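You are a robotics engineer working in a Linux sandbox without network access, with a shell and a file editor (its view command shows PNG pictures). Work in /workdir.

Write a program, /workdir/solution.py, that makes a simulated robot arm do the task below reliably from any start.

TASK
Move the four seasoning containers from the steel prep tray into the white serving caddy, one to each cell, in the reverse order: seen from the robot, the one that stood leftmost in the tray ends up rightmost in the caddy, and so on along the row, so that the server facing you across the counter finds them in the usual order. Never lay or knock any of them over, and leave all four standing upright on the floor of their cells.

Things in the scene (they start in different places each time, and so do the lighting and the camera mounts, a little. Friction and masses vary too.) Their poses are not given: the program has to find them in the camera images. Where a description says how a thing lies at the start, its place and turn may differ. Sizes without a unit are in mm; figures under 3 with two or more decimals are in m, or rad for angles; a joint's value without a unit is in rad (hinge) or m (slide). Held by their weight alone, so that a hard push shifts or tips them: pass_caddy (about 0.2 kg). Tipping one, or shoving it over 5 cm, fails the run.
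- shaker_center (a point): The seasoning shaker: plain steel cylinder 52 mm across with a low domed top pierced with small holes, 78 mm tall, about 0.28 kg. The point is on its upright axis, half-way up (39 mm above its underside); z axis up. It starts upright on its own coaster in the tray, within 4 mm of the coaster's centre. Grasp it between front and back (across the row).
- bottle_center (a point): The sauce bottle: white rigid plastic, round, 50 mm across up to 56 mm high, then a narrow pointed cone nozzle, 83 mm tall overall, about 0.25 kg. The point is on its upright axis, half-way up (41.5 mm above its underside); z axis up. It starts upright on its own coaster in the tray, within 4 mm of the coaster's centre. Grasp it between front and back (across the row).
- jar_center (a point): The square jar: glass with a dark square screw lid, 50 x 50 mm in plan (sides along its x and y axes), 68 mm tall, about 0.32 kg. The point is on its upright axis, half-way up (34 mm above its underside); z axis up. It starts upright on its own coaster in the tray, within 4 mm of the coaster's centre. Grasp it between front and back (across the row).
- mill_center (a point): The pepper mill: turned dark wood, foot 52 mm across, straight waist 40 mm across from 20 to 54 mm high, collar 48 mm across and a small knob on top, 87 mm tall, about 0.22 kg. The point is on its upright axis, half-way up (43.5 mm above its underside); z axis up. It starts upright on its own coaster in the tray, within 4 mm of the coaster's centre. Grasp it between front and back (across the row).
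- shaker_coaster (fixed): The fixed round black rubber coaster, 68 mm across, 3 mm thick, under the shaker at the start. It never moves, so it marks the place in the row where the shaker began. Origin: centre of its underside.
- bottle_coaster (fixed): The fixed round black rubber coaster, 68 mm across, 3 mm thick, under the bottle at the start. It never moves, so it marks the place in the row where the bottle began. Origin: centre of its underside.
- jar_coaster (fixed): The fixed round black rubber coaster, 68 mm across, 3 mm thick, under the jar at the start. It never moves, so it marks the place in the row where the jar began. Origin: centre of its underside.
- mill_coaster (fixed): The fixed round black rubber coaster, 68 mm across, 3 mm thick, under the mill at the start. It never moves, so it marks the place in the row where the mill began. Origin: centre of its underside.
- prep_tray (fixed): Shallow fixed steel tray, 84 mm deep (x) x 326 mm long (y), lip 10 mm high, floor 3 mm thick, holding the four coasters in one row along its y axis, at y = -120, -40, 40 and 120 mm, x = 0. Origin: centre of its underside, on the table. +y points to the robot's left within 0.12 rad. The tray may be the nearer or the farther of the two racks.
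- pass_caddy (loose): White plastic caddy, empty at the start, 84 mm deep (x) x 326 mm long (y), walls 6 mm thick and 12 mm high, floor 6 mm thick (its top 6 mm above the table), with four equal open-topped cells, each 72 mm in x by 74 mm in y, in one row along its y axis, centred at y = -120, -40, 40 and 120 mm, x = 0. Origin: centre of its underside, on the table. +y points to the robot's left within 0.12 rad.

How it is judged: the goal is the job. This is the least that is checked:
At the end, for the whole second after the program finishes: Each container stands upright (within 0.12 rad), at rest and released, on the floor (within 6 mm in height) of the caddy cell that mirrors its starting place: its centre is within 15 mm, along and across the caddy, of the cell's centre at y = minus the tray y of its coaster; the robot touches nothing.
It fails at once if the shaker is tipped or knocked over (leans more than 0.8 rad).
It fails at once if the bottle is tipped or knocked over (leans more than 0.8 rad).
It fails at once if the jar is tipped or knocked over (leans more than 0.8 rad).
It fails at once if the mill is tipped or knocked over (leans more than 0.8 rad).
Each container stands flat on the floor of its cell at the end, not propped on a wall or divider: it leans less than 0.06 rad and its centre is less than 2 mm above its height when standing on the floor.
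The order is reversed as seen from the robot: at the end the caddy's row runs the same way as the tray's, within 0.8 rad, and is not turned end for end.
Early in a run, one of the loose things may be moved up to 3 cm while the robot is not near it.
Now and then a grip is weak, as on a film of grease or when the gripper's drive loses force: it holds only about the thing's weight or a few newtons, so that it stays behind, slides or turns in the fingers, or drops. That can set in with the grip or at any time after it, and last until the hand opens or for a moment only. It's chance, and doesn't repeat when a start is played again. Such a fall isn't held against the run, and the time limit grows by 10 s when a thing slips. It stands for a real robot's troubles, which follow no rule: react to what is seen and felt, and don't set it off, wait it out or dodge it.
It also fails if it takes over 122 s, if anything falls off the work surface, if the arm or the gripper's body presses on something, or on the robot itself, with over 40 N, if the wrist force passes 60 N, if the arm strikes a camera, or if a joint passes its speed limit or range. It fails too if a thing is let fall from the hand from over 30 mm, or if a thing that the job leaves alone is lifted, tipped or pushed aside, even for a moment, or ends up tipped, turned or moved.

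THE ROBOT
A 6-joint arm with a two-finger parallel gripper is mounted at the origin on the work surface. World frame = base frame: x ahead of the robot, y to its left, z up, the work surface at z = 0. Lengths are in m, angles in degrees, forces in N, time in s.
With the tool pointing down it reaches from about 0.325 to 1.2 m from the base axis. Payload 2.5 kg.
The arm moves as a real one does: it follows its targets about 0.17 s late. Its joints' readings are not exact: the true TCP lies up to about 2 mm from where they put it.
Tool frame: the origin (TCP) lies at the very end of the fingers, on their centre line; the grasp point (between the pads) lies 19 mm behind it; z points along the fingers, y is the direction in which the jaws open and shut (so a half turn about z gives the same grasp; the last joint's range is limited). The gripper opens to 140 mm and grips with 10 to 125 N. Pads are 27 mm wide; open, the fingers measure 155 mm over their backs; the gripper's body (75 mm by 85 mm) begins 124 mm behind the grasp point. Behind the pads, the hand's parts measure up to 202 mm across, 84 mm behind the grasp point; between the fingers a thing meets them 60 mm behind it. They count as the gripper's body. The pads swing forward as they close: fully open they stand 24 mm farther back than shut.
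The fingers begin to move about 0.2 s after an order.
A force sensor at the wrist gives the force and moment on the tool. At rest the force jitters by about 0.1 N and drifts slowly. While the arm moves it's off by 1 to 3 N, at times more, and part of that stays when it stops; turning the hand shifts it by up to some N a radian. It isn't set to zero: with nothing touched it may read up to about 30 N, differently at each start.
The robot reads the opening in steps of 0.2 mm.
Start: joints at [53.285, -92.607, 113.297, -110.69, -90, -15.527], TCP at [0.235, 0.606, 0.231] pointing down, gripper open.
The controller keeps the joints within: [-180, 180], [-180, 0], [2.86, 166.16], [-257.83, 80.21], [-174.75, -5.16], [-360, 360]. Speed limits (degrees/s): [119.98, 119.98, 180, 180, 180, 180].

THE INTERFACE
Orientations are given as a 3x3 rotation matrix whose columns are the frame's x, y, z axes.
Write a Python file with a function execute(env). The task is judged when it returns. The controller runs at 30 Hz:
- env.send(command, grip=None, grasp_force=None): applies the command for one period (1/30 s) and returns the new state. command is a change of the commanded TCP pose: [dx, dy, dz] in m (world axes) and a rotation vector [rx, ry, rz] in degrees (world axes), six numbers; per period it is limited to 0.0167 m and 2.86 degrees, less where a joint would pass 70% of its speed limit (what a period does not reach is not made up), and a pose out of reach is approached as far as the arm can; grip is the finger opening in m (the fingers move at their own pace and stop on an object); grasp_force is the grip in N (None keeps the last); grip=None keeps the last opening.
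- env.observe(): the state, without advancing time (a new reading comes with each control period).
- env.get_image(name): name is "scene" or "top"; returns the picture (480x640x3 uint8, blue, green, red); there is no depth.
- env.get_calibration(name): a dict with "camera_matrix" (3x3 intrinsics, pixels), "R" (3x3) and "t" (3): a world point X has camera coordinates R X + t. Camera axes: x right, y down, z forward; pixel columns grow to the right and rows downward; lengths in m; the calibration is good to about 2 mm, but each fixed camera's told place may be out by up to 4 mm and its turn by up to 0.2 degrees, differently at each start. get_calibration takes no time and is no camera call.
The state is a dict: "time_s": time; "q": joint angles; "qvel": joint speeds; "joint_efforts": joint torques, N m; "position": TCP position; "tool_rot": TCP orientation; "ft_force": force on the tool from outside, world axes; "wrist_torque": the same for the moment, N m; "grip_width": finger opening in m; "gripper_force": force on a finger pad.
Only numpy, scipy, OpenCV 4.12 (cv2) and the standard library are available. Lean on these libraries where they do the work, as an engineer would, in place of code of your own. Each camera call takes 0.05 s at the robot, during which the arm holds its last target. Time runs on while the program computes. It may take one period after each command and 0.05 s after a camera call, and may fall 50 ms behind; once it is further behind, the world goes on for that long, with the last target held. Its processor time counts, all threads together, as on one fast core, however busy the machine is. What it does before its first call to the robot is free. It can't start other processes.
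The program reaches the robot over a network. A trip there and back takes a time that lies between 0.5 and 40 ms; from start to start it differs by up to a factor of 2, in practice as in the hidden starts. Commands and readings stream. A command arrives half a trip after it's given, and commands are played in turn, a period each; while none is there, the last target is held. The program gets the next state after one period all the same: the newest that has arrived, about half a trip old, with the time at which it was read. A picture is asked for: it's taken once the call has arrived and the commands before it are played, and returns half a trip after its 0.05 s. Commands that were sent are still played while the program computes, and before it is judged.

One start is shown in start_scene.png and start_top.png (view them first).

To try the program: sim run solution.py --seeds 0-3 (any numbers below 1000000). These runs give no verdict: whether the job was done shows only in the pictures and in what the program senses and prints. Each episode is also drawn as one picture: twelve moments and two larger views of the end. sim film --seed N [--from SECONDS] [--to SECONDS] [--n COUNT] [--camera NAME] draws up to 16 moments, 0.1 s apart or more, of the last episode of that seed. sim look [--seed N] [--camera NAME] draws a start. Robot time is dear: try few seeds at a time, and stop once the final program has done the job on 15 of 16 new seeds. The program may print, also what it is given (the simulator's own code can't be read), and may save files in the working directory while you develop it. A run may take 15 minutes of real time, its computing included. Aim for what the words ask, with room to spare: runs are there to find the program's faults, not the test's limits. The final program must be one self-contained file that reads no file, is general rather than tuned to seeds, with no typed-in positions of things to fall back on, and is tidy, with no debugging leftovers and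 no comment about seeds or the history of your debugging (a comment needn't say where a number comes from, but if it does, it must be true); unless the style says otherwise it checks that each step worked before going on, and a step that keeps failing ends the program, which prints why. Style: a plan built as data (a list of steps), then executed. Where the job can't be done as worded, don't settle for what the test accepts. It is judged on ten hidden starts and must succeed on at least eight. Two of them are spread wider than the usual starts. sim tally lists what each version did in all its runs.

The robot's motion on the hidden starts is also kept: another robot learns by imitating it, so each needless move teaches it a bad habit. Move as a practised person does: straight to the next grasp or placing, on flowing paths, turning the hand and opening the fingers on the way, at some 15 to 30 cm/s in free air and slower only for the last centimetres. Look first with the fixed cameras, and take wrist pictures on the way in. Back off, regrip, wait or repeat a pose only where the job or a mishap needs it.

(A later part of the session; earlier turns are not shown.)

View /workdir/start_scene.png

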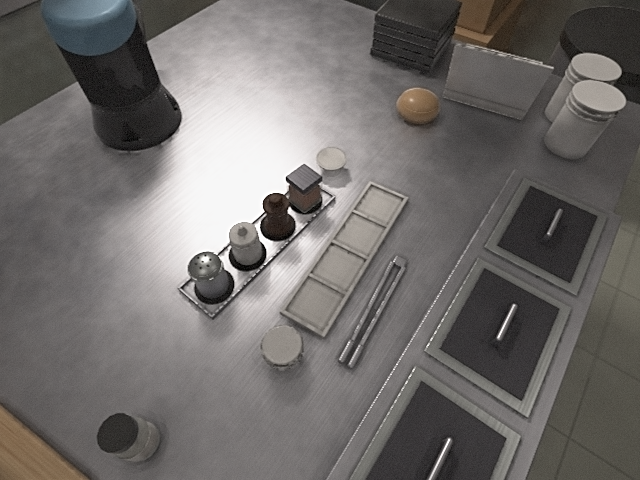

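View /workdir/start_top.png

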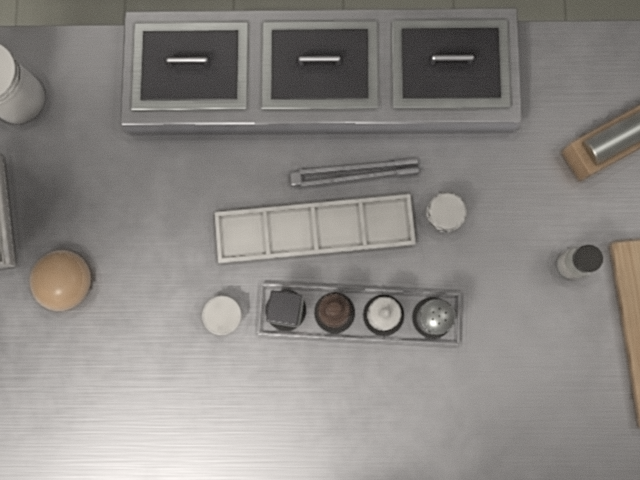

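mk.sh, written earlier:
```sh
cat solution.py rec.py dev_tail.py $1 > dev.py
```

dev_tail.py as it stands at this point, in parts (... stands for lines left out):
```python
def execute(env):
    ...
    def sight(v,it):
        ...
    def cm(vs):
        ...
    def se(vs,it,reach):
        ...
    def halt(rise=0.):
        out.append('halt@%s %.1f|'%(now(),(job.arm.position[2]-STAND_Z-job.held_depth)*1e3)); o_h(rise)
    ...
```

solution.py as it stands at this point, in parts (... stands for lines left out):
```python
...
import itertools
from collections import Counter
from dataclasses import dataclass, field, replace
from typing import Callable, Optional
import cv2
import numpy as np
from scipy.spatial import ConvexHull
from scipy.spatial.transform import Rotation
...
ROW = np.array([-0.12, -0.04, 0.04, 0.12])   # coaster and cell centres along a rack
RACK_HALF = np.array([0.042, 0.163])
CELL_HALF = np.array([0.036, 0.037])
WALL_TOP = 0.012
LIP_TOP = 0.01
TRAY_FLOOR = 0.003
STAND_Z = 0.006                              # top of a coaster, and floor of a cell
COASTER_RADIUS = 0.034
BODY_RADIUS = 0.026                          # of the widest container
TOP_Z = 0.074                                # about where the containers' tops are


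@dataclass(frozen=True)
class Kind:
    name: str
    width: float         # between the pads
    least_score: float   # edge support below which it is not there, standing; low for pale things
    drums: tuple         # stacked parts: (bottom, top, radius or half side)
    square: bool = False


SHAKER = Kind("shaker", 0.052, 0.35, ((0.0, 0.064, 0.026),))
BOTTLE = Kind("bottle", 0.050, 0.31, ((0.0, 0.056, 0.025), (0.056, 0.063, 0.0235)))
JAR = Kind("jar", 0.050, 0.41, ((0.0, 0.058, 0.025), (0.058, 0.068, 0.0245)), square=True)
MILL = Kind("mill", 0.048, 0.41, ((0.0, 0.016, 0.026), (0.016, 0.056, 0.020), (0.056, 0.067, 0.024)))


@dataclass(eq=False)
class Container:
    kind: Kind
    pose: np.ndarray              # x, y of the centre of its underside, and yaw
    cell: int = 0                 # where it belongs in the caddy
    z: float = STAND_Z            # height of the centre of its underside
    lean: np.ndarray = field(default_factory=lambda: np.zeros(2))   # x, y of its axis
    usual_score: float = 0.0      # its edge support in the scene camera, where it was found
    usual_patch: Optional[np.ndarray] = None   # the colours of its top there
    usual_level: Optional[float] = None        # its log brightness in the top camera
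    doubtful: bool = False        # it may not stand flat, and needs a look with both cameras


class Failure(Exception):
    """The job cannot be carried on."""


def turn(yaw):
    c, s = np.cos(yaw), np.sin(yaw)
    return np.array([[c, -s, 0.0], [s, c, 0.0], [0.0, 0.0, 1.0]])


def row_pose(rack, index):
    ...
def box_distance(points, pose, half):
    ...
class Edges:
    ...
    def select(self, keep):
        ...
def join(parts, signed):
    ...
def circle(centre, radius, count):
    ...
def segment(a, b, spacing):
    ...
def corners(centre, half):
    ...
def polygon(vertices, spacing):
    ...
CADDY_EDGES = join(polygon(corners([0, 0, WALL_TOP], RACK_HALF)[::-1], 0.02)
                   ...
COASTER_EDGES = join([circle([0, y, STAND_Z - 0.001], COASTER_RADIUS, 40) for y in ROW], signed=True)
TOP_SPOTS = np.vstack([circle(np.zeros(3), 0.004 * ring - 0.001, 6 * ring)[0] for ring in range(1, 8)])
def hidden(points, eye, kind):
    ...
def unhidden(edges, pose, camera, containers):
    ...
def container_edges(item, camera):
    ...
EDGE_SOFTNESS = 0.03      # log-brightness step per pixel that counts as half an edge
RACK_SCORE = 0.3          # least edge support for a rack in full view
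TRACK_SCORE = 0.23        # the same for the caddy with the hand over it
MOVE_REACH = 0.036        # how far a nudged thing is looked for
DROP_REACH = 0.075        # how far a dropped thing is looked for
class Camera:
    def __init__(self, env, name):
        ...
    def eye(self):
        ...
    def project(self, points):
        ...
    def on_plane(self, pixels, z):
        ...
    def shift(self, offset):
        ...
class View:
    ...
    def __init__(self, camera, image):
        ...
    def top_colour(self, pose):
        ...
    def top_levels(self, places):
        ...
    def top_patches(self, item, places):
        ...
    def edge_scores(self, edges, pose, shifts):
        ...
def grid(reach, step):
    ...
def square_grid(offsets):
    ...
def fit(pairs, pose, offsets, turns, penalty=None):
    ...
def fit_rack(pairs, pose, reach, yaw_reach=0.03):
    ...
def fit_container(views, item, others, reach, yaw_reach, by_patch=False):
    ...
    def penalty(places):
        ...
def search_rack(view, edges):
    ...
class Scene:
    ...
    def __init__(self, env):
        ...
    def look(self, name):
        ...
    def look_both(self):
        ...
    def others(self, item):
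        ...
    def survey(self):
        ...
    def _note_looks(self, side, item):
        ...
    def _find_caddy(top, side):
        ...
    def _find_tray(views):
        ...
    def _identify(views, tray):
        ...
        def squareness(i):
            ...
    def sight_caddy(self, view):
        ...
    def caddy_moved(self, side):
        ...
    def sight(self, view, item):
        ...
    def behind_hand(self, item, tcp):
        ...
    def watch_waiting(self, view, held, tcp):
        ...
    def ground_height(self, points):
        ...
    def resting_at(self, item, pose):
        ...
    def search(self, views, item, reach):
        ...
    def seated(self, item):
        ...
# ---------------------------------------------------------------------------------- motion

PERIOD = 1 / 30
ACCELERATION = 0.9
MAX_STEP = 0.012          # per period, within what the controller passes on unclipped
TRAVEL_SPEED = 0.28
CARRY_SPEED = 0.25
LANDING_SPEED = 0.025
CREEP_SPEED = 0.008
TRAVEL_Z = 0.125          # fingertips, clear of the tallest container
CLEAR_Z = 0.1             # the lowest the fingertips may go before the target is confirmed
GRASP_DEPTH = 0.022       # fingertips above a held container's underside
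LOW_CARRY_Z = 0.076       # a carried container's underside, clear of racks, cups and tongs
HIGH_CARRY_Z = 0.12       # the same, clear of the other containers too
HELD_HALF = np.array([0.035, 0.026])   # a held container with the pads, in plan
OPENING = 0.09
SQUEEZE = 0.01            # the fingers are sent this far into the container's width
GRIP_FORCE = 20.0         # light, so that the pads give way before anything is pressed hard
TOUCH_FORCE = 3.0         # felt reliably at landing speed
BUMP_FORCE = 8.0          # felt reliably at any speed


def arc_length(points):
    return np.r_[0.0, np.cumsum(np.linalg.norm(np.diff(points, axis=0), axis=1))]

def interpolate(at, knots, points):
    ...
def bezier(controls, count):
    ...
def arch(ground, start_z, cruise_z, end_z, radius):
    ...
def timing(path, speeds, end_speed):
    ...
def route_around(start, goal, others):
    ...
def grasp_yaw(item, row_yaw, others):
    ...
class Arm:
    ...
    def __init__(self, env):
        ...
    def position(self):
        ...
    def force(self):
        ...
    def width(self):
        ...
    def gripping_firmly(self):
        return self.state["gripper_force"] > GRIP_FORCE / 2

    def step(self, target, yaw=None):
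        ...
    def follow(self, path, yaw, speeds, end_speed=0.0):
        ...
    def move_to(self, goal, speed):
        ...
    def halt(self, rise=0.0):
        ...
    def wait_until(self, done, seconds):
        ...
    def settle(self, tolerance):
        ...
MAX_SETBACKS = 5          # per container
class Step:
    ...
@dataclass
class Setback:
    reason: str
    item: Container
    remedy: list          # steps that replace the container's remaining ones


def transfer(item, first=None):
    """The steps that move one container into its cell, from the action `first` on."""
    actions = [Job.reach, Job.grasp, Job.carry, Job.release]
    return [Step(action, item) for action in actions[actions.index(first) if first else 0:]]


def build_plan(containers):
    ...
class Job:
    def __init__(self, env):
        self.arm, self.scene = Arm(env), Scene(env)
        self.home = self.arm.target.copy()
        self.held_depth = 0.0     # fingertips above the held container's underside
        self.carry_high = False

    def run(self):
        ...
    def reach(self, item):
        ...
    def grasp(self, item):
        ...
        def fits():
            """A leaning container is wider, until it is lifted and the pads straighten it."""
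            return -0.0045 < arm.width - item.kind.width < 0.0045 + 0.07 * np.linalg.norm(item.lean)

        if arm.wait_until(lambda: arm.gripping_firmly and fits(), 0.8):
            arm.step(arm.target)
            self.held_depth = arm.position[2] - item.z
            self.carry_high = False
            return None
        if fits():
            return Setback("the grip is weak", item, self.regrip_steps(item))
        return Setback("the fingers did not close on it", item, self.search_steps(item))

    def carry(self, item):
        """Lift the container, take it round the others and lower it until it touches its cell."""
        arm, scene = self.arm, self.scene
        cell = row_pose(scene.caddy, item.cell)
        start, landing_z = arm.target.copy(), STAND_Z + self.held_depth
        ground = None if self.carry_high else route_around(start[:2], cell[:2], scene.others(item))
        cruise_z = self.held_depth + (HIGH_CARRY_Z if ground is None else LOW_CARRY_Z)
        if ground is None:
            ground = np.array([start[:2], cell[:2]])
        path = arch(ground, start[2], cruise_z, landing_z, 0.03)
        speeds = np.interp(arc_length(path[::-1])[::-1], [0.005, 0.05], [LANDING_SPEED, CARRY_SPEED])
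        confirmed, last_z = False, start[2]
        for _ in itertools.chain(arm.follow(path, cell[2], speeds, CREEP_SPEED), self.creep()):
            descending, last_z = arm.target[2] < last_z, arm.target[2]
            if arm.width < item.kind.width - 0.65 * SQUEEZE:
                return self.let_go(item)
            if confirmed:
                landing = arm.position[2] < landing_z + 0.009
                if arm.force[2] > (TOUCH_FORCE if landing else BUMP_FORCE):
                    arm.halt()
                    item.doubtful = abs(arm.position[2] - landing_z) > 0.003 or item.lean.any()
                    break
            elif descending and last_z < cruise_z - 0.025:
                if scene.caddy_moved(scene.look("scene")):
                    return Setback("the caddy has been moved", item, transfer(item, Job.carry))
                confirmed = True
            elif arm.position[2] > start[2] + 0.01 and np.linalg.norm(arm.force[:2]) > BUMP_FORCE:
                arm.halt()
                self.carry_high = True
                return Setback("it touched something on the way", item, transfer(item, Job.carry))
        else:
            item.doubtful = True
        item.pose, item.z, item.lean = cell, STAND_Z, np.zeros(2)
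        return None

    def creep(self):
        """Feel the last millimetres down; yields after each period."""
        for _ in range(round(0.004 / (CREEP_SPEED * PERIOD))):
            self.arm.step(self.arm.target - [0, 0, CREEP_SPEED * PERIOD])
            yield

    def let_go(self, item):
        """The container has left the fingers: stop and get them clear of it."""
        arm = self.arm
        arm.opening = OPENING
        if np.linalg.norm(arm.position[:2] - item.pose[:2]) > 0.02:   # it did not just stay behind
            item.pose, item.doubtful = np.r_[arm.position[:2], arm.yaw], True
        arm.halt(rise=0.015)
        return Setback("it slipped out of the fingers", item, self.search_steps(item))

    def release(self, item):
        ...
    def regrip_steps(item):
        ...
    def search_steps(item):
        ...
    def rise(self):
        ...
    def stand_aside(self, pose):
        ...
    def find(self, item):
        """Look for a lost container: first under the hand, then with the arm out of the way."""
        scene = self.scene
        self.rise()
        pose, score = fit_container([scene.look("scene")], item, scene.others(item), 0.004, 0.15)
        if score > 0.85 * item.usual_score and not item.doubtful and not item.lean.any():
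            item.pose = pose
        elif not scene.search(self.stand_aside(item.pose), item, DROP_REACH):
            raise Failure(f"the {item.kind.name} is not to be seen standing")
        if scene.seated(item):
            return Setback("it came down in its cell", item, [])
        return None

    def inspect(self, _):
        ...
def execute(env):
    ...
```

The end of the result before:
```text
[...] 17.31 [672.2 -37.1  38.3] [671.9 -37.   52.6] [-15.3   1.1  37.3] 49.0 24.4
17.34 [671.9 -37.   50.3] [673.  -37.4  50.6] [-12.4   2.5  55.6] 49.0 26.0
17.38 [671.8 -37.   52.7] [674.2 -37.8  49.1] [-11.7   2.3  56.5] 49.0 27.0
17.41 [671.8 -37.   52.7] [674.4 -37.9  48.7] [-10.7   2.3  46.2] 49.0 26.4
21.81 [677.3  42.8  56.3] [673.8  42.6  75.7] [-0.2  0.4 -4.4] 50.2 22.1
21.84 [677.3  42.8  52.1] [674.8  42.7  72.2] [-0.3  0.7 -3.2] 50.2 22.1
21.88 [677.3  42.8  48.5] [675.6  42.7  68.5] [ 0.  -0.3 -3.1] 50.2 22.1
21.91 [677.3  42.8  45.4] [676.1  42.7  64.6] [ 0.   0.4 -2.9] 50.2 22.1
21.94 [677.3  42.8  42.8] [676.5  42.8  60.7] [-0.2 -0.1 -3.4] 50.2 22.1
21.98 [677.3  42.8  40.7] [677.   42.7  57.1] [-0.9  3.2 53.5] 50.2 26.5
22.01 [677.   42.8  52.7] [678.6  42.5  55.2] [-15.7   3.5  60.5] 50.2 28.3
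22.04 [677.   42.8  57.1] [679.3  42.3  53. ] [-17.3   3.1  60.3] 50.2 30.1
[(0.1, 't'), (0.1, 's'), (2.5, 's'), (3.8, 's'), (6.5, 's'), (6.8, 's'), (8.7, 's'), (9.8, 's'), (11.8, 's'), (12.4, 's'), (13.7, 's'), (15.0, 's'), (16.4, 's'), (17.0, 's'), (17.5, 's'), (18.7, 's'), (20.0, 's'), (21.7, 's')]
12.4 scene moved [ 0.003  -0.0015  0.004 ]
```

```bash
cd /workdir; python3 - <<'E'
import pickle,glob,numpy as np,itertools
for k in('408917','221841','494827','440533','328888','460957','527267','387532','176573','453519','180964','270292'):
  D=pickle.load(open(glob.glob('logs/%s*'%k)[0],'rb')); L=D['log']; o=[]
  for g,ls in itertools.groupby(L,lambda l:l['grip']<.06 and l['gripper_force']>1):
    if g:
        ls=list(ls); w=[round(l['grip_width']*1e3,1) for l in ls[1:]]; F=[l['gripper_force'] for l in ls[1:]]
        o.append(' '.join('%sx%d'%(a,len(list(b))) for a,b in itertools.groupby(w))+' F%.1f-%.1f'%(min(F),max(F)) if F else '')
  print(k,' | '.join(o))
E
```

```text
408917 46.9x3 46.7x81 F19.4-20.8 | 49.0x72 F20.3-21.4 | 49.7x1 49.5x78 F20.1-21.8 | 51.3x99 F19.0-21.3
221841 49.5x88 F19.9-22.3 | 46.7x71 F19.4-21.0 | 51.3x5 51.1x70 51.3x2 F19.2-22.0 | 49.0x96 F18.8-21.9
494827 49.7x3 49.5x76 F19.8-21.5 | 46.7x63 F19.5-20.8 | 49.0x80 F18.9-21.4 | 51.3x83 51.1x16 51.3x3 F18.8-21.6
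440533 46.7x137 F19.6-21.0 | 49.7x3 49.5x112 49.7x1 F20.0-21.8 | 51.3x4 51.1x89 51.3x2 F20.5-22.0 | 49.0x8 48.8x2 48.5x1 48.3x1 48.1x1 46.3x1 45.6x1 F17.9-20.9 | 49.0x72 F20.4-22.0
328888 49.7x77 F19.4-21.6 | 46.7x68 F19.3-21.4 | 51.1x78 51.3x2 F20.6-22.5 | 49.0x98 F20.6-22.4
460957 49.5x72 49.7x1 F20.0-21.5 | 51.3x71 F20.0-22.1 | 49.0x87 F20.2-22.0 | 46.7x105 F19.5-20.9
527267 46.7x70 F19.6-20.9 | 49.0x70 F20.4-22.0 | 51.1x86 51.3x1 F20.6-22.3 | 49.5x106 F20.0-21.7
387532 49.0x81 F19.8-21.6 | 51.3x43 51.1x1 51.3x24 F20.3-21.9 | 49.7x78 F19.7-21.6 | 46.9x5 46.7x90 46.9x1 F19.3-20.9
176573 49.5x105 F21.9-23.1 | 51.3x86 F19.0-21.7 | 49.0x67 F20.6-22.1 | 46.7x67 F19.5-21.0
453519 49.0x86 F20.4-21.5 | 51.3x70 F18.8-21.4 | 49.7x3 49.5x29 49.2x25 49.5x2 F19.5-30.2 | 46.7x82 F19.5-20.8
180964 46.9x1 46.0x46 F8.0-57.6
270292 46.0x74 46.3x3 F20.1-26.4 | 48.5x64 F20.2-25.1 | 49.2x3 49.0x56 F19.6-27.0 | 50.2x51 F22.1-30.1
```

```bash
cd /workdir; python3 - <<'E'
s=open('solution.py').read()
def rep(a,b):
    global s
    assert s.count(a)==1,a
    s=s.replace(a,b)
rep("GRIP_FORCE = 20.0 ","GRIP_FORCE = 14.0 ")
rep("LANDING_SPEED = 0.025\nCREEP_SPEED = 0.008\n","LOWERING_SPEED = 0.13\nFEELING_SPEED = 0.022     # for lowering a container that may touch down at any moment\nLANDING_SPEED = 0.01\n")
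rep("HELD_HALF =","LOWERING_HEIGHT = 0.045   # about as far as a container can slide down and still be held\nHELD_HALF =")
rep("Job.carry, Job.release]","Job.carry, Job.set_down, Job.release]")
rep('''        self.held_depth = 0.0     # fingertips above the held container's underside
        self.carry_high = False
''','''        self.hold = None
''')
rep('''def transfer(''','''@dataclass
class Hold:
    """The grip on the container in the hand."""
    height: float                     # of the fingertips when it was grasped
    depth: float                      # fingertips above its underside
    width: Optional[float] = None     # finger opening once it was off the ground
    slid: bool = False                # it may hang lower than it was grasped
    bumped: bool = False

    def watch(self, arm):
        """The fingers flex shut a little as the container slides towards their tips."""
        if self.width is None and arm.position[2] > self.height + 0.0015:
            self.width = arm.width
        if not arm.gripping_firmly or (self.width is not None and arm.width < self.width - 0.0001):
            self.slid = True


def transfer(''')
rep('''            self.held_depth = arm.position[2] - item.z
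            self.carry_high = False
''','''            self.hold = Hold(arm.position[2], arm.position[2] - item.z, slid=item.lean.any())
''')
rep("> GRIP_FORCE / 2","> 0.65 * GRIP_FORCE")
a=s.index("    def carry(self"); b=s.index("    def let_go")
s=s[:a]+'''    def carry(self, item):
        """Lift the container and take it round the others to just above its cell."""
        arm, scene, hold = self.arm, self.scene, self.hold
        start, cell = arm.target.copy(), row_pose(scene.caddy, item.cell)
        ground = None if hold.bumped else route_around(start[:2], cell[:2], scene.others(item))
        cruise_z = hold.depth + (HIGH_CARRY_Z if ground is None else LOW_CARRY_Z)
        if ground is None:
            ground = np.array([start[:2], cell[:2]])
        path = arch(ground, start[2], cruise_z, hold.depth + STAND_Z + LOWERING_HEIGHT, 0.03)
        for _ in arm.follow(path, cell[2], CARRY_SPEED, LOWERING_SPEED):
            hold.watch(arm)
            if self.lost(item):
                return self.let_go(item)
            if arm.position[2] > start[2] + 0.01 and np.linalg.norm(arm.force[:2]) > BUMP_FORCE:
                arm.halt()
                hold.bumped = hold.slid = True
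                return Setback("it touched something on the way", item, transfer(item, Job.carry))
        if scene.caddy_moved(scene.look("scene")):
            return Setback("the caddy has been moved", item, transfer(item, Job.carry))
        return None

    def set_down(self, item):
        """Lower the container until it is felt to touch, which should be at the cell's floor."""
        arm, hold = self.arm, self.hold
        floor_z = STAND_Z + hold.depth
        touched = False
        while not touched and arm.target[2] > floor_z - 0.005:
            speed = np.clip(4.0 * (arm.target[2] - floor_z), LANDING_SPEED,
                            FEELING_SPEED if hold.slid else LOWERING_SPEED)
            arm.step(arm.target - [0, 0, speed * PERIOD])
            hold.watch(arm)
            if self.lost(item):
                return self.let_go(item)
            slow = -arm.velocity[2] < 2 * FEELING_SPEED
            touched = arm.force[2] > (TOUCH_FORCE if slow else BUMP_FORCE)
        arm.halt()
        item.doubtful = not touched or abs(arm.position[2] - floor_z) > 0.003 or item.lean.any()
        item.pose, item.z, item.lean = row_pose(self.scene.caddy, item.cell), STAND_Z, np.zeros(2)
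        return None

    def lost(self, item):
        return self.arm.width < item.kind.width - 0.65 * SQUEEZE

'''+s[b:]
rep("            slow = -arm.velocity[2] < 2 * FEELING_SPEED\n","            slow = arm.target[2] > arm.position[2] - 0.008   # the arm trails its target the more, the faster\n")
rep("TOUCH_FORCE = 3.0         # felt reliably at landing speed","TOUCH_FORCE = 3.0         # felt reliably when moving slowly")
open('solution.py','w').write(s)
E
sed -i 's/job.held_depth/job.hold.depth/; s/^        out.append(.halt@%s %.1f|.%(now(),/        out.append("halt@%s%s %.1f|"%(now(),"SLID" if job.hold.slid else "",/' dev_tail.py
cat > slid.py <<'E'

def FAULT(env,job):
    """hold each container as if it had slid down; 12 mm goes unnoticed"""
    grasp=Job.grasp; d=[.032,.012,.025,.012] if job.scene.cameras['top'].t[0]>-.02 else [.012,.03,.012,.033]
    def g(self,item):
        arm=self.arm; s=d.pop(0) if d else 0
        arm.move_to(arm.target+[0,0,s+1e-4],.1); arm.settle(.001)
        r=grasp(self,item); self.hold.depth-=s; self.hold.slid=s>.013; return r
    Job.grasp=g
E
sh mk.sh slid.py; sim run dev.py --seeds 11,15
```

```text
seed 11: ran (36.58 s, 1.51 s of it while the program computed)
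  peaks (forces smoothed over 0.04 s; joint_speed as a share of its limit): {'wrist_N': 31.47, 'joint_speed': 0.26}
  printed:
    mill: it slipped out of the fingers
    mill: it slipped out of the fingers
    DONE 32.8
    b0.95 S0.69 j0.97 s0.96 m1.01 S0.48 halt@6.3SLID 31.9| s0.98 m1.00 j0.99 S0.58 s0.98 m0.98 S0.40 halt@10.9 11.2| s1.02 m0.99 s0.99 S0.51 m0.99 S0.36 halt@16.9SLID 25.0| m0.99 m1.00 S0.44 halt@20.8SLID 47.5| m0.86 S0.45 halt@23.7SLID 49.6| m0.85 S0.44 S0.38 halt@29.8 -0.2| S0.39 S0.38 SEARCH@32.8 bottle True [ 0.6281  0.0061 -0.086 ] z0.006 [-0. -0.] SEARCH@32.8 jar True [ 0.636   0.0838 -0.086 ] z0.006 [-0. -0.] SEARCH@32.8 shaker True [ 0.6449  0.1645 -0.086 ] z0.006 [-0. -0.]
    CHECK bottle (-5.5 3.0) jar (-4.5 1.5) shaker (-2.5 2.0) mill (-6.5 6.5)
    LOG /workdir/logs/180964_17690.pkl
seed 15: ran (28.68 s, 1.48 s of it while the program computed)
  peaks (forces smoothed over 0.04 s; joint_speed as a share of its limit): {'wrist_N': 35.14, 'joint_speed': 0.25}
  printed:
    DONE 25.7
    m0.99 S0.62 b0.97 j0.97 s0.91 S0.45 halt@6.8 11.3| b0.96 S0.59 j0.98 s0.90 S0.38 halt@12.9SLID 29.7| j0.96 S0.55 s0.90 S0.42 halt@17.5 11.2| s0.95 s0.97 S0.46 S0.40 halt@22.8SLID 32.7| S0.40 S0.41 SEARCH@25.7 mill True [ 0.659  -0.1952 -0.072 ] z0.006 [-0. -0.] SEARCH@25.7 bottle True [ 0.6652 -0.1164 -0.072 ] z0.006 [-0. -0.] SEARCH@25.7 jar True [ 0.6695 -0.0361 -0.072 ] z0.006 [-0. -0.] SEARCH@25.7 shaker True [ 0.6753  0.0447 -0.072 ] z0.006 [-0. -0.]
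    CHECK mill (0.5 1.0) bottle (1.0 -0.5) jar (-1.0 1.0) shaker (-0.5 1.5)
    LOG /workdir/logs/270292_17653.pkl
seed 11 drawn, picture: /workdir/pics/film_56_11.png
seed 15 drawn, picture: /workdir/pics/film_56_15.png
2 run
```

```bash
cd /workdir; python3 - <<'E'
import pickle,glob,numpy as np,cv2
np.set_printoptions(precision=1,suppress=True,linewidth=200)
D=pickle.load(open(sorted(glob.glob('logs/180964*'))[-1],'rb')); L=D['log']; f0=L[0]['ft_force']
for l in L:
    if 20.15<l['time_s']<20.9 or 23.1<l['time_s']<23.85 or 26<l['time_s']<26.8: print(round(l['time_s'],2),l['position']*1e3,l['ft_force']-f0,round(l['grip_width']*1e3,1),round(l['gripper_force'],1))
E
```

```text
20.16 [ 491.  -123.3   40. ] [ 0.3 -0.1 -0.3] 85.9 0.0
20.19 [ 491.  -123.4   40.1] [ 0.3 -0.2 -0.2] 78.1 0.0
20.23 [ 490.9 -123.3   40. ] [ 0.2 -0.2 -0.2] 69.8 0.0
20.26 [ 490.9 -123.3   40. ] [ 0.3 -0.1 -0.1] 61.4 0.0
20.29 [ 491.  -123.4   40.1] [2.3 0.1 2.1] 53.1 0.4
20.32 [ 491.1 -123.5   40.2] [ 0.7 -0.4  3.1] 46.9 13.6
20.36 [ 491.2 -123.5   40.3] [ 0.3 -0.1  2.6] 46.9 13.6
20.39 [ 491.1 -123.4   40.2] [ 0.4 -0.1  2.4] 46.9 13.6
20.43 [ 491.1 -123.5   40.3] [ 0.5 -0.2  2.2] 46.9 13.6
20.46 [ 491.1 -123.4   40.3] [ 0.8 -0.1  0.4] 46.9 13.8
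20.49 [ 491.  -123.4   40.6] [ 0.2 -0.  -2.5] 46.9 14.0
20.52 [ 490.8 -123.3   41.1] [ 0.  -0.1 -1.8] 46.9 13.0
20.56 [ 490.7 -123.2   42.3] [ 0.2 -0.1 -2.3] 46.9 11.5
20.59 [ 490.7 -123.2   44.2] [ 0.3 -0.3 -2.7] 46.9 11.4
20.62 [ 490.7 -123.2   46.9] [ 0.6 -1.3 -2.3] 46.9 7.6
20.66 [ 490.7 -123.2   50.4] [ 0.7 -0.6 -2.1] 47.2 6.4
20.69 [ 490.7 -123.1   54.7] [ 0.7 -0.2 -2.5] 47.2 6.0
20.73 [ 490.8 -123.    59.8] [-0.3 -0.3 -2.2] 47.2 5.6
20.76 [ 491.  -122.8   65.2] [ 0.3 -0.8 -1.4] 47.2 5.1
20.79 [ 491.3 -122.1   70.6] [ 0.1 -0.9 -0.1] 47.2 3.0
20.82 [ 491.7 -121.    75.8] [-0.6 -1.4  1.6] 41.0 0.1
20.86 [ 492.  -119.4   80.4] [ 0.1 -1.8  0.4] 38.2 0.0
20.89 [ 492.3 -117.3   84.4] [-0.1  1.5  1.3] 38.0 0.0
23.11 [ 490.1 -124.9   28.2] [-0.5  1.2  6. ] 46.9 8.9
23.14 [ 490.1 -124.9   28.2] [ 0.1 -0.1  2.7] 46.9 13.7
23.18 [ 490.1 -125.    28.2] [ 0.2 -0.1  2.7] 46.9 13.7
23.21 [ 490.1 -125.    28.2] [ 0.2 -0.1  2.7] 46.9 13.7
23.24 [ 490.1 -124.9   28.2] [ 0.3 -0.2  2.4] 46.9 13.7
23.27 [ 490.1 -124.9   28.4] [ 0.6 -0.4  0.5] 46.9 13.8
23.31 [ 489.9 -124.8   28.6] [ 0.4 -0.1 -1.8] 46.9 14.0
23.34 [ 489.8 -124.7   29.2] [ 0.5  0.3 -2. ] 46.9 13.8
23.38 [ 489.7 -124.7   30.4] [ 0.6  0.1 -2.3] 46.9 13.5
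23.41 [ 489.6 -124.6   32.2] [ 0.2  0.1 -2.7] 46.9 13.0
23.44 [ 489.6 -124.6   35. ] [ 0.7  0.3 -2.3] 46.9 12.5
23.48 [ 489.6 -124.7   38.6] [ 0.6  0.  -2.6] 46.9 11.8
23.51 [ 489.6 -124.6   43.1] [ 0.1  1.  -3.3] 46.9 10.9
23.54 [ 489.7 -124.7   48.4] [ 1.4  1.  -3. ] 46.9 10.0
23.57 [ 489.9 -124.6   54.4] [ 0.6 -0.6 -2. ] 46.7 11.4
23.61 [ 490.  -124.5   60.6] [ 0.1  0.1 -1. ] 46.5 11.9
23.64 [ 490.3 -124.    66.7] [-0.5 -0.5 -0.8] 46.5 12.0
23.68 [ 490.6 -123.1   72.5] [ 3.1 -0.4  4.7] 44.4 9.4
23.71 [ 491.  -121.7   77.9] [ 1.3 -0.3  0.9] 38.7 0.0
23.74 [ 491.3 -119.6   82.4] [0.6 0.  0.6] 38.0 0.0
23.77 [ 491.7 -117.1   86.3] [0.2 2.5 1.4] 38.0 0.0
23.81 [ 491.9 -115.9   89.1] [0.4 3.1 1.7] 38.0 0.0
26.02 [ 492.4 -130.3   28.1] [-7.1  0.8  6.1] 53.1 3.1
26.06 [ 492.4 -130.3   28. ] [-1.6 -0.1  2.3] 46.9 13.9
26.09 [ 492.5 -130.4   28.1] [-0.9  0.1  2. ] 46.9 13.7
26.12 [ 492.5 -130.4   28.1] [-0.9  0.1  1.8] 46.9 13.7
26.16 [ 492.5 -130.4   28.1] [-0.7 -0.   1.6] 46.9 13.7
26.19 [ 492.4 -130.3   28.2] [ 0.1 -0.1 -0.5] 46.9 13.9
26.23 [ 492.4 -130.3   28.5] [ 0.1 -0.4 -2.2] 46.9 14.0
26.26 [ 492.2 -130.2   29.1] [-0.  -0.5 -2.8] 46.9 14.1
26.29 [ 492.1 -130.2   30.3] [-0.2 -0.8 -3.3] 46.9 14.1
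26.32 [ 492.1 -130.1   32.1] [ 0.3 -0.1 -2.7] 46.9 14.1
26.36 [ 492.  -130.1   34.8] [ 0.3 -0.3 -3.5] 46.9 14.1
26.39 [ 492.  -130.1   38.4] [-0.2 -1.3 -3.8] 46.9 14.1
26.43 [ 492.  -130.1   42.8] [-0.4 -0.8 -2.8] 46.9 14.1
26.46 [ 492.1 -130.1   48. ] [-0.5 -0.4 -1.3] 46.9 14.1
26.49 [ 492.2 -130.1   53.9] [ 0.7 -0.4 -1.2] 46.9 14.1
26.52 [ 492.4 -130.    60.1] [ 0.3 -1.2 -1.4] 46.9 14.1
26.56 [ 492.7 -129.5   66.2] [-0.1 -1.  -0.9] 46.9 14.1
26.59 [ 493.  -128.7   72. ] [ 0.1 -1.1 -0.6] 46.9 14.1
26.62 [ 493.2 -127.2   77.2] [-0.9 -2.  -0. ] 46.9 14.1
26.66 [ 493.6 -125.2   81.9] [ 0.2 -1.7 -0.3] 46.9 14.1
26.69 [ 494.  -122.6   85.9] [-0.6 -1.9 -1. ] 46.9 14.1
26.73 [ 494.5 -119.2   89.2] [-0.4 -1.2 -1. ] 46.9 14.1
26.76 [ 495.1 -115.    91.8] [ 0.2 -1.2 -0.4] 46.9 14.1
26.79 [ 495.9 -110.    93.7] [ 0.9 -1.4 -1.1] 46.9 14.1
```

```bash
cd /workdir; python3 - <<'E'
s=open('solution.py').read()
a=s.index("        pose, score = fit_container([scene.look(\"scene\")]"); b=s.index("            raise Failure(f\"the {item.kind.name} is not to be seen standing\")")
s=s[:a]+'''        easy = not (item.doubtful or item.lean.any() or scene.behind_hand(item, self.arm.position))
        if easy and scene.sight(scene.look("scene"), item) == "stayed":
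            return None
        if not scene.search(self.stand_aside(item.pose), item, DROP_REACH):
'''+s[b:]
open('solution.py','w').write(s)
E
sed -n '/^class Scene/,$p' solution.py; awk 'length>110' solution.py
```

```text
class Scene:
    """What is known of the caddy and the containers, and the looks that keep it up to date."""

    def __init__(self, env):
        self.env = env
        self.cameras = {name: Camera(env, name) for name in ("top", "scene")}
        self.caddy = self.tray = None     # poses: x, y, yaw
        self.containers = []

    def look(self, name):
        return View(self.cameras[name], self.env.get_image(name))

    def look_both(self):
        return [self.look(name) for name in self.cameras]

    def others(self, item):
        return [other for other in self.containers if other is not item]

    def survey(self):
        """Find everything from scratch; False if a rack cannot be made out."""
        views = self.look_both()
        self.caddy, caddy_score = self._find_caddy(*views)
        self.tray, tray_score = self._find_tray(views)
        if min(caddy_score, tray_score) < RACK_SCORE:
            return False
        self.containers = self._identify(views, self.tray)
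        for item in self.containers:
            item.pose, _ = fit_container(views, item, self.others(item), 0.004, 0.3)
            item.usual_level = views[0].top_levels(item.pose[None, :2])[0]
        for item in self.containers:
            self._note_looks(views[1], item)
        return True

    def _note_looks(self, side, item):
        item.usual_patch = side.top_patches(item, item.pose[None, :2])
        item.usual_score = fit_container([side], item, self.others(item), 0.002, 0)[1]

    @staticmethod
    def _find_caddy(top, side):
        """Find the caddy in each camera, and share their disagreement out between the two."""
        above, score = fit_rack([(top, CADDY_EDGES)], search_rack(top, CADDY_EDGES), 0.003)
        aslant, side_score = fit_rack([(side, CADDY_EDGES)], above, 0.018)
        if min(score, side_score) < RACK_SCORE:
            return above, score
        half = (aslant - above) / 2
        top.camera.shift(half[:2])
        side.camera.shift(-half[:2])
        return above + half, score

    @staticmethod
    def _find_tray(views):
        """Find the row of coasters; the rough match may be one coaster out, so try each way."""
        rough = search_rack(views[0], COASTER_EDGES)
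        fits = []
        for slide in (-1, 0, 1):
            pose = rough + turn(rough[2])[:, 1] * slide * (ROW[1] - ROW[0])
            stand_ins = [Container(SHAKER, row_pose(pose, i)) for i in range(len(ROW))]
            fits.append(fit_rack([(view, unhidden(COASTER_EDGES, pose, view.camera, stand_ins))
                                  for view in views], pose, 0.006))
        return max(fits, key=lambda result: result[1])

    @staticmethod
    def _identify(views, tray):
        """The mill is the reddest, the jar the squarest, the bottle the brighter of the rest."""
        poses = [row_pose(tray, i) for i in range(len(ROW))]
        colours = [views[0].top_colour(pose) for pose in poses]

        def squareness(i):
            square, round_ = (fit_container(views, Container(kind, poses[i]), [], 0.004, 0.15)[1]
                              for kind in (JAR, SHAKER))
            return square - round_

        tests = ((MILL, lambda i: colours[i][2] / (colours[i][0] + 1)), (JAR, squareness),
                 (BOTTLE, lambda i: colours[i][2]), (SHAKER, lambda i: 0))
        slots, found = list(range(len(ROW))), []
        for kind, test in tests:
            slot = max(slots, key=test)
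            slots.remove(slot)
            found.append(Container(kind, poses[slot], cell=len(ROW) - 1 - slot))
        return sorted(found, key=lambda item: item.cell)

    def sight_caddy(self, view):
        """Follow the caddy in one view: 'stayed', 'moved' or 'unseen'."""
        pairs = [(view, unhidden(CADDY_EDGES, self.caddy, view.camera, self.containers))]
        _, stayed = fit(pairs, self.caddy, grid(0.001, 0.001), grid(0.008, 0.008))
        pose, _ = fit_rack(pairs, self.caddy, MOVE_REACH, 0.12)
        pose, score = fit_rack(pairs, pose, MOVE_REACH, 0.0)   # with its turn known, the dividers tell
        if score < TRACK_SCORE:
            return "unseen"
        if score < 1.2 * stayed:
            return "stayed"
        self.caddy = pose
        return "moved"

    def caddy_moved(self, side):
        """Follow the caddy in the scene camera's view, or from above if the hand hides it there."""
        sight = self.sight_caddy(side)
        if sight == "unseen":
            sight = self.sight_caddy(self.look("top"))
        return sight == "moved"

    def sight(self, view, item):
        """Follow a standing container in the scene camera: 'stayed', 'moved' or 'unseen'."""
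        usual, others = item.usual_score, self.others(item)
        _, stayed = fit_container([view], item, others, 0.002, 0, by_patch=True)
        if stayed > 0.9 * usual:
            return "stayed"
        pose, score = fit_container([view], item, others, MOVE_REACH, 0.15, by_patch=True)
        if score > max(0.6 * usual, stayed + 0.15 * usual):
            item.pose = pose
            return "moved"
        return "stayed" if stayed > 0.4 * usual else "unseen"

    def behind_hand(self, item, tcp):
        """Whether the gripper's body and the wrist stand between the scene camera and the container."""
        ray = np.linspace(np.r_[item.pose[:2], TOP_Z / 2], self.cameras["scene"].eye, 60)
        ray = ray[ray[:, 2] > tcp[2] + 0.13]
        return (np.linalg.norm(ray[:, :2] - tcp[:2], axis=1) < 0.06 + BODY_RADIUS).any()

    def watch_waiting(self, view, held, tcp):
        """Follow the containers that are still to be moved, as far as they are in view."""
        for item in self.others(held):
            if not self.seated(item) and not self.behind_hand(item, tcp):
                self.sight(view, item)

    def ground_height(self, points):
        """Height of the table or the racks at the x, y points."""
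        height = np.zeros(len(points))
        in_tray = box_distance(points, self.tray, RACK_HALF)
        height[in_tray < 0] = LIP_TOP
        height[in_tray < -0.003] = TRAY_FLOOR
        height[box_distance(points, self.caddy, RACK_HALF) < 0] = WALL_TOP
        for i in range(len(ROW)):
            height[np.linalg.norm(points - row_pose(self.tray, i)[:2], axis=1) < COASTER_RADIUS] = STAND_Z
            height[box_distance(points, row_pose(self.caddy, i), CELL_HALF) < 0] = STAND_Z
        return height

    def resting_at(self, item, pose):
        """The container as it would come to rest at `pose`: on the hull of the ground under it."""
        base = square_grid(grid(BODY_RADIUS, 0.002))
        reach = np.linalg.norm(base, np.inf if item.kind.square else 2, axis=1)
        base = base[reach < item.kind.drums[0][2]] @ turn(pose[2])[:2, :2].T
        ground = np.c_[base, self.ground_height(pose[:2] + base)]
        faces = ConvexHull(np.vstack([ground, [0.0, 0.0, -1.0]])).equations
        faces = faces[faces[:, 2] > 0.5]
        heights = -faces[:, 3] / faces[:, 2]
        return replace(item, pose=pose, z=heights.min(), lean=faces[heights.argmin(), :2].round(2))

    def search(self, views, item, reach):
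        """Find a container that stands upright or propped on a wall; False if there is none."""
        others = self.others(item)
        middle, _ = fit_container(views, replace(item, z=STAND_Z, lean=np.zeros(2)), others, reach, 0.75)
        best, best_score = None, item.kind.least_score
        for shift in square_grid(grid(0.02, 0.004)):
            guess = self.resting_at(item, middle + np.r_[shift, 0.0])
            if np.linalg.norm(shift + 0.055 * guess.lean) > 0.008:   # its top must be where it is seen
                continue
            guess.pose, score = fit_container(views, guess, others, 0.0, 0.05)
            if guess.lean.any():
                score *= 0.95     # upright, unless it clearly leans
            if score > best_score:
                best, best_score = guess, score
        if best is None:
            return False
        item.pose, item.z, item.lean, item.doubtful = best.pose, best.z, best.lean, False
        self._note_looks(views[1], item)
        return True

    def seated(self, item):
        """Whether the container, as last seen, stands flat in its cell."""
        outside = box_distance(item.pose[:2], row_pose(self.caddy, item.cell), CELL_HALF - BODY_RADIUS)
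        return outside < 0.002 and not item.lean.any()


# ---------------------------------------------------------------------------------- motion

PERIOD = 1 / 30
ACCELERATION = 0.9
MAX_STEP = 0.012          # per period, within what the controller passes on unclipped
TRAVEL_SPEED = 0.28
CARRY_SPEED = 0.25
LOWERING_SPEED = 0.13
FEELING_SPEED = 0.022     # for lowering a container that may touch down at any moment
LANDING_SPEED = 0.01
TRAVEL_Z = 0.125          # fingertips, clear of the tallest container
CLEAR_Z = 0.1             # the lowest the fingertips may go before the target is confirmed
GRASP_DEPTH = 0.022       # fingertips above a held container's underside
LOW_CARRY_Z = 0.076       # a carried container's underside, clear of racks, cups and tongs
HIGH_CARRY_Z = 0.12       # the same, clear of the other containers too
LOWERING_HEIGHT = 0.045   # about as far as a container can slide down and still be held
HELD_HALF = np.array([0.035, 0.026])   # a held container with the pads, in plan
OPENING = 0.09
SQUEEZE = 0.01            # the fingers are sent this far into the container's width
GRIP_FORCE = 14.0         # light, so that the pads give way before anything is pressed hard
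TOUCH_FORCE = 3.0         # felt reliably when moving slowly
BUMP_FORCE = 8.0          # felt reliably at any speed


def arc_length(points):
    return np.r_[0.0, np.cumsum(np.linalg.norm(np.diff(points, axis=0), axis=1))]


def interpolate(at, knots, points):
    return np.column_stack([np.interp(at, knots, column) for column in points.T])


def bezier(controls, count):
    """Points on cubic Bezier curves, whose four control points lie along the last axis but one."""
    u = np.linspace(0, 1, count)[:, None]
    return np.hstack([(1 - u) ** 3, 3 * u * (1 - u) ** 2, 3 * u ** 2 * (1 - u), u ** 3]) @ controls


def arch(ground, start_z, cruise_z, end_z, radius):
    """A path that rises, follows the x, y track `ground` and descends, with round corners."""
    along = arc_length(ground)
    length = along[-1] + 1e-6
    rise, fall = (np.clip(cruise_z - z, 0.0, radius) for z in (start_z, end_z))
    run_up, run_down = np.array([rise, fall]) * min(1.0, length / (rise + fall + 1e-9))
    first_z = max(start_z, cruise_z)
    last_z = max(end_z, cruise_z)
    up = [[0, first_z - rise], [0, first_z - rise / 3], [run_up / 3, first_z], [run_up, first_z]]
    down = [[length - run_down, last_z], [length - run_down / 3, last_z],
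            [length, last_z - fall / 3], [length, last_z - fall]]
    if first_z > last_z:
        down[0][1] += (first_z - last_z) * run_down / length
        down[1][1] += (first_z - last_z) * run_down / length / 3
    profile = np.vstack([[0, start_z], bezier(np.array(up), 60), bezier(np.array(down), 60), [length, end_z]])
    arc = arc_length(profile)
    profile = interpolate(np.linspace(0, arc[-1], max(int(arc[-1] / 0.001), 8)), arc, profile)
    return np.c_[interpolate(profile[:, 0], along, ground), profile[:, 1]]


def timing(path, speeds, end_speed):
    """The (fractional) path index for each period, within the speed and acceleration limits."""
    ds = arc_length(path)[-1] / (len(path) - 1) + 1e-9
    wide = np.pad(path, ((3, 3), (0, 0)), "reflect", reflect_type="odd")
    bend = np.linalg.norm(wide[6:] - 2 * path + wide[:-6], axis=1) / (3 * ds) ** 2
    v2 = np.minimum(np.square(speeds), ACCELERATION / (bend + 1e-6))
    v2[0], v2[-1] = 0.0, end_speed ** 2
    budget = 2 * ACCELERATION * ds * np.arange(len(path))
    v2 = np.minimum.accumulate(v2 - budget) + budget
    v2 = np.minimum.accumulate((v2 + budget)[::-1])[::-1] - budget
    v = np.sqrt(np.maximum(v2, 0.0))
    t = np.r_[0.0, np.cumsum(2 * ds / (v[1:] + v[:-1]))]
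    return np.interp(np.linspace(0, t[-1], int(np.ceil(t[-1] / PERIOD)) + 1)[1:], t, np.arange(len(t)))


def route_around(start, goal, others):
    """The shortest smooth x, y track that takes a held container past the others, or None."""
    shares = np.array(list(itertools.product((0.0, 0.33, 0.67, 1.0, 1.3), repeat=2))) * (goal - start)
    tracks = np.array([[start, start + a, goal - b, goal] for a, b in itertools.product(shares, repeat=2)])
    points = bezier(tracks, 30)
    steps = np.diff(points, axis=1)
    lengths = np.linalg.norm(steps, axis=2) + 1e-9
    headings = steps / lengths[..., None]
    swerve = (np.diff(headings, axis=1) ** 2).sum(axis=(1, 2))
    cost = lengths.sum(axis=1) + 0.3 * swerve
    for other in others:
        gaps = box_distance(points, other.pose, HELD_HALF + BODY_RADIUS)
        cost[gaps.min(axis=1) < min(0.015, gaps[0, [0, -1]].min() - 0.001)] = np.inf
    return bezier(tracks[cost.argmin()], 400) if np.isfinite(cost.min()) else None


def grasp_yaw(item, row_yaw, others):
    """Jaws across the row, and square on the jar; turned further only if a neighbour is in the way."""
    if item.kind.square:
        nearest = row_yaw + (item.pose[2] - row_yaw + np.pi / 4) % (np.pi / 2) - np.pi / 4
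        choices = (nearest, nearest - np.copysign(np.pi / 2, nearest - row_yaw))
    else:
        choices = row_yaw + np.array([0.0, 0.4, -0.4, 0.8, -0.8, 1.2, -1.2, np.pi / 2])
    centres = np.array([other.pose[:2] for other in others])
    for yaw in choices:
        gaps = box_distance(centres, np.r_[item.pose[:2], yaw], [OPENING / 2 + 0.015, 0.014])
        if gaps.min() > BODY_RADIUS + 0.008:
            return yaw
    raise Failure(f"there is no room for the fingers around the {item.kind.name}")


class Arm:
    """The arm, tool pointing down. Its yaw is the direction in which the jaws open."""

    def __init__(self, env):
        self.env = env
        self.state = env.observe()
        self.target = np.array(self.state["position"], float)
        jaws = np.array(self.state["tool_rot"])[:, 1]
        self.yaw = np.arctan(jaws[1] / jaws[0])
        self.opening = None
        self.tare = np.array(self.state["ft_force"], float)

    @property
    def position(self):
        return np.array(self.state["position"])

    @property
    def force(self):
        return np.array(self.state["ft_force"]) - self.tare

    @property
    def width(self):
        return self.state["grip_width"]

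    @property
    def gripping_firmly(self):
        return self.state["gripper_force"] > 0.65 * GRIP_FORCE

    def step(self, target, yaw=None):
        """One period's move towards the target."""
        move = target - self.target
        move *= min(1.0, MAX_STEP / (np.linalg.norm(move) + 1e-12))
        spin = 0.0 if yaw is None else np.clip(yaw - self.yaw, -0.045, 0.045)
        self.state = self.env.send(np.r_[move, 0.0, 0.0, np.degrees(spin)],
                                   grip=self.opening, grasp_force=GRIP_FORCE)
        self.target, self.yaw = self.target + move, self.yaw + spin

    def follow(self, path, yaw, speeds, end_speed=0.0):
        """Move along the path, turning while it runs level; yields after each period."""
        ground = arc_length(path[:, :2])
        start_yaw = self.yaw
        speeds = np.minimum(speeds, 0.8 * max(ground[-1], 0.03) / (abs(yaw - start_yaw) + 1e-6))
        progress = np.clip(ground / (0.9 * ground[-1] + 1e-9), 0, 1)
        yaws = start_yaw + (yaw - start_yaw) * progress ** 2 * (3 - 2 * progress)
        for pose in interpolate(timing(path, speeds, end_speed), np.arange(len(path)), np.c_[path, yaws]):
            self.step(pose[:3], pose[3])
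            yield

    def move_to(self, goal, speed):
        """Move in a straight line."""
        for _ in self.follow(np.linspace(self.target, goal, 100), self.yaw, speed):
            pass

    def halt(self, rise=0.0):
        """Call the target back to where the arm is, which is some way behind it."""
        here = self.position + [0, 0, rise]
        while np.linalg.norm(here - self.target) > 1e-5:
            self.step(here)

    def wait_until(self, done, seconds):
        for _ in range(round(seconds / PERIOD)):
            if done():
                return True
            self.step(self.target)
        return done()

    def settle(self, tolerance):
        self.wait_until(lambda: np.linalg.norm(self.position - self.target) < tolerance, 0.6)


# -------------------------------------------------------------------------------- the plan

MAX_SETBACKS = 5          # per container


@dataclass
class Step:
    action: Callable      # a method of Job; returns a Setback if the step did not work
    item: Optional[Container] = None


@dataclass
class Setback:
    reason: str
    item: Container
    remedy: list          # steps that replace the container's remaining ones


@dataclass
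class Hold:
    """The grip on the container in the hand."""
    height: float                     # of the fingertips when it was grasped
    depth: float                      # fingertips above its underside
    width: Optional[float] = None     # finger opening once it was off the ground
    slid: bool = False                # it may hang lower than it was grasped
    bumped: bool = False

    def watch(self, arm):
        """The fingers flex shut a little as the container slides towards their tips."""
        if self.width is None and arm.position[2] > self.height + 0.0015:
            self.width = arm.width
        if not arm.gripping_firmly or (self.width is not None and arm.width < self.width - 0.0001):
            self.slid = True


def transfer(item, first=None):
    """The steps that move one container into its cell, from the action `first` on."""
    actions = [Job.reach, Job.grasp, Job.carry, Job.set_down, Job.release]
    return [Step(action, item) for action in actions[actions.index(first) if first else 0:]]


def build_plan(containers):
    """Working along the row from one end leaves a free lane for each container in turn."""
    return [step for item in containers for step in transfer(item)] + [Step(Job.inspect)]


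class Job:
    def __init__(self, env):
        self.arm, self.scene = Arm(env), Scene(env)
        self.home = self.arm.target.copy()
        self.hold = None

    def run(self):
        if not any(self.scene.survey() for _ in range(3)):
            raise Failure("cannot make out the tray and the caddy")
        plan, setbacks = build_plan(self.scene.containers), Counter()
        while plan:
            step = plan.pop(0)
            setback = step.action(self, step.item)
            if setback is None:
                continue
            name = setback.item.kind.name
            setbacks[name] += 1
            if setbacks[name] > MAX_SETBACKS:
                raise Failure(f"the {name} keeps failing: {setback.reason}")
            print(f"{name}: {setback.reason}")
            plan = setback.remedy + [later for later in plan if later.item is not setback.item]

    def reach(self, item):
        """Fly over to the container and down around it, confirming its place on the way in."""
        arm, scene = self.arm, self.scene
        arm.opening = OPENING
        row_yaw = scene.caddy[2] if item.lean.any() else item.pose[2]
        yaw = grasp_yaw(item, np.clip(row_yaw, -0.3, 0.3), scene.others(item))
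        goal = item.pose[:2] + turn(yaw)[:2, 0] * (0.04 * item.lean @ turn(yaw)[:2, 0])
        grasp_z = item.z + GRASP_DEPTH
        path = arch(np.array([arm.target[:2], goal]), arm.target[2], TRAVEL_Z, grasp_z, 0.055)
        speeds = np.interp(arc_length(path[::-1])[::-1], [0.0, 0.08], [0.08, TRAVEL_SPEED])
        coming_down, last_z = False, arm.target[2]
        for _ in arm.follow(path, yaw, speeds):
            descending, last_z = arm.target[2] < last_z, arm.target[2]
            if descending and last_z < CLEAR_Z + 0.005 and not coming_down:
                coming_down = True
                if scene.behind_hand(item, arm.position):   # then the last look has to do
                    continue
                sight = scene.sight(scene.look("scene"), item)
                if sight == "moved":
                    return Setback("it has been moved", item, transfer(item))
                if sight == "unseen":
                    return Setback("it is not where it was", item, self.search_steps(item))
            if coming_down and arm.force[2] > BUMP_FORCE:
                arm.halt(rise=0.01)
                return Setback("a finger came down on something", item, self.search_steps(item))
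        return None

    def grasp(self, item):
        """Close the fingers, checking on the way ahead while they start to move."""
        arm, scene = self.arm, self.scene
        arm.settle(0.008)
        arm.opening = item.kind.width - SQUEEZE
        arm.step(arm.target)
        view = scene.look("scene")
        scene.caddy_moved(view)
        arm.step(arm.target)
        arm.tare = np.array(arm.state["ft_force"], float)
        scene.watch_waiting(view, item, arm.position)

        def fits():
            """A leaning container is wider, until it is lifted and the pads straighten it."""
            return -0.0045 < arm.width - item.kind.width < 0.0045 + 0.07 * np.linalg.norm(item.lean)

        if arm.wait_until(lambda: arm.gripping_firmly and fits(), 0.8):
            arm.step(arm.target)
            self.hold = Hold(arm.position[2], arm.position[2] - item.z, slid=item.lean.any())
            return None
        if fits():
            return Setback("the grip is weak", item, self.regrip_steps(item))
        return Setback("the fingers did not close on it", item, self.search_steps(item))

    def carry(self, item):
        """Lift the container and take it round the others to just above its cell."""
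        arm, scene, hold = self.arm, self.scene, self.hold
        start, cell = arm.target.copy(), row_pose(scene.caddy, item.cell)
        ground = None if hold.bumped else route_around(start[:2], cell[:2], scene.others(item))
        cruise_z = hold.depth + (HIGH_CARRY_Z if ground is None else LOW_CARRY_Z)
        if ground is None:
            ground = np.array([start[:2], cell[:2]])
        path = arch(ground, start[2], cruise_z, hold.depth + STAND_Z + LOWERING_HEIGHT, 0.03)
        for _ in arm.follow(path, cell[2], CARRY_SPEED, LOWERING_SPEED):
            hold.watch(arm)
            if self.lost(item):
                return self.let_go(item)
            if arm.position[2] > start[2] + 0.01 and np.linalg.norm(arm.force[:2]) > BUMP_FORCE:
                arm.halt()
                hold.bumped = hold.slid = True
                return Setback("it touched something on the way", item, transfer(item, Job.carry))
        if scene.caddy_moved(scene.look("scene")):
            return Setback("the caddy has been moved", item, transfer(item, Job.carry))
        return None

    def set_down(self, item):
        """Lower the container until it is felt to touch, which should be at the cell's floor."""
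        arm, hold = self.arm, self.hold
        floor_z = STAND_Z + hold.depth
        touched = False
        while not touched and arm.target[2] > floor_z - 0.005:
            speed = np.clip(4.0 * (arm.target[2] - floor_z), LANDING_SPEED,
                            FEELING_SPEED if hold.slid else LOWERING_SPEED)
            arm.step(arm.target - [0, 0, speed * PERIOD])
            hold.watch(arm)
            if self.lost(item):
                return self.let_go(item)
            slow = arm.target[2] > arm.position[2] - 0.008   # the arm trails its target the more, the faster
            touched = arm.force[2] > (TOUCH_FORCE if slow else BUMP_FORCE)
        arm.halt()
        item.doubtful = not touched or abs(arm.position[2] - floor_z) > 0.003 or item.lean.any()
        item.pose, item.z, item.lean = row_pose(self.scene.caddy, item.cell), STAND_Z, np.zeros(2)
        return None

    def lost(self, item):
        return self.arm.width < item.kind.width - 0.65 * SQUEEZE

    def let_go(self, item):
        """The container has left the fingers: stop and get them clear of it."""
        arm = self.arm
        arm.opening = OPENING
        if np.linalg.norm(arm.position[:2] - item.pose[:2]) > 0.02:   # it did not just stay behind
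            item.pose, item.doubtful = np.r_[arm.position[:2], arm.yaw], True
        arm.halt(rise=0.015)
        return Setback("it slipped out of the fingers", item, self.search_steps(item))

    def release(self, item):
        """Open the fingers, checking on the other containers while they start to move."""
        arm, scene = self.arm, self.scene
        arm.opening = OPENING
        arm.step(arm.target)
        scene.watch_waiting(scene.look("scene"), item, arm.position)
        if not arm.wait_until(lambda: arm.width > OPENING - 0.025, 1.5):
            raise Failure("the fingers do not open")

    @staticmethod
    def regrip_steps(item):
        return [Step(Job.release, item)] + transfer(item, Job.grasp)

    @staticmethod
    def search_steps(item):
        return [Step(Job.release, item), Step(Job.find, item)] + transfer(item)

    def rise(self):
        arm = self.arm
        arm.move_to(np.r_[arm.target[:2], max(arm.target[2], TRAVEL_Z)], TRAVEL_SPEED)
        arm.settle(0.01)

    def stand_aside(self, pose):
        """Draw back towards the starting place until both cameras see what is at `pose`."""
        arm = self.arm
        way = self.home - arm.target
        share = np.clip((pose[1] + 0.35 - arm.target[1]) / max(way[1], 1e-3), 0.0, 1.0)
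        goal = arm.target + share * way
        path = arch(np.array([arm.target[:2], goal[:2]]), arm.target[2], TRAVEL_Z,
                    max(goal[2], TRAVEL_Z), 0.055)
        for _ in arm.follow(path, arm.yaw, TRAVEL_SPEED):
            pass
        arm.settle(0.01)
        views = self.scene.look_both()
        self.scene.caddy_moved(views[1])
        return views

    def find(self, item):
        """Look for a lost container: first under the hand, then with the arm out of the way."""
        scene = self.scene
        self.rise()
        easy = not (item.doubtful or item.lean.any() or scene.behind_hand(item, self.arm.position))
        if easy and scene.sight(scene.look("scene"), item) == "stayed":
            return None
        if not scene.search(self.stand_aside(item.pose), item, DROP_REACH):
            raise Failure(f"the {item.kind.name} is not to be seen standing")
        if scene.seated(item):
            return Setback("it came down in its cell", item, [])
        return None

    def inspect(self, _):
        """Lift the hand clear and check that each container stands flat in its cell."""
        scene = self.scene
        self.rise()
        view = scene.look("scene")
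        scene.caddy_moved(view)
        for item in scene.containers:
            guess = replace(item, pose=row_pose(scene.caddy, item.cell))
            pose, score = fit_container([view], guess, scene.others(item), 0.008, 0.15)
            if score > 0.75 * item.kind.least_score:
                item.pose = pose
            else:
                item.doubtful = True
        doubtful = [item for item in scene.containers if item.doubtful or not scene.seated(item)]
        if not doubtful:
            return None
        views = self.stand_aside(max((item.pose for item in doubtful), key=lambda pose: pose[1]))
        for item in doubtful:
            if not scene.search(views, item, MOVE_REACH):
                raise Failure(f"the {item.kind.name} is not to be seen standing in the caddy")
            if not scene.seated(item):
                return Setback("it is not flat in its cell", item, transfer(item) + [Step(Job.inspect)])
        return None


def execute(env):
    try:
        Job(env).run()
        print("All four containers stand in the caddy.")
    except Failure as failure:
        print(f"Stopped: {failure}.")
```

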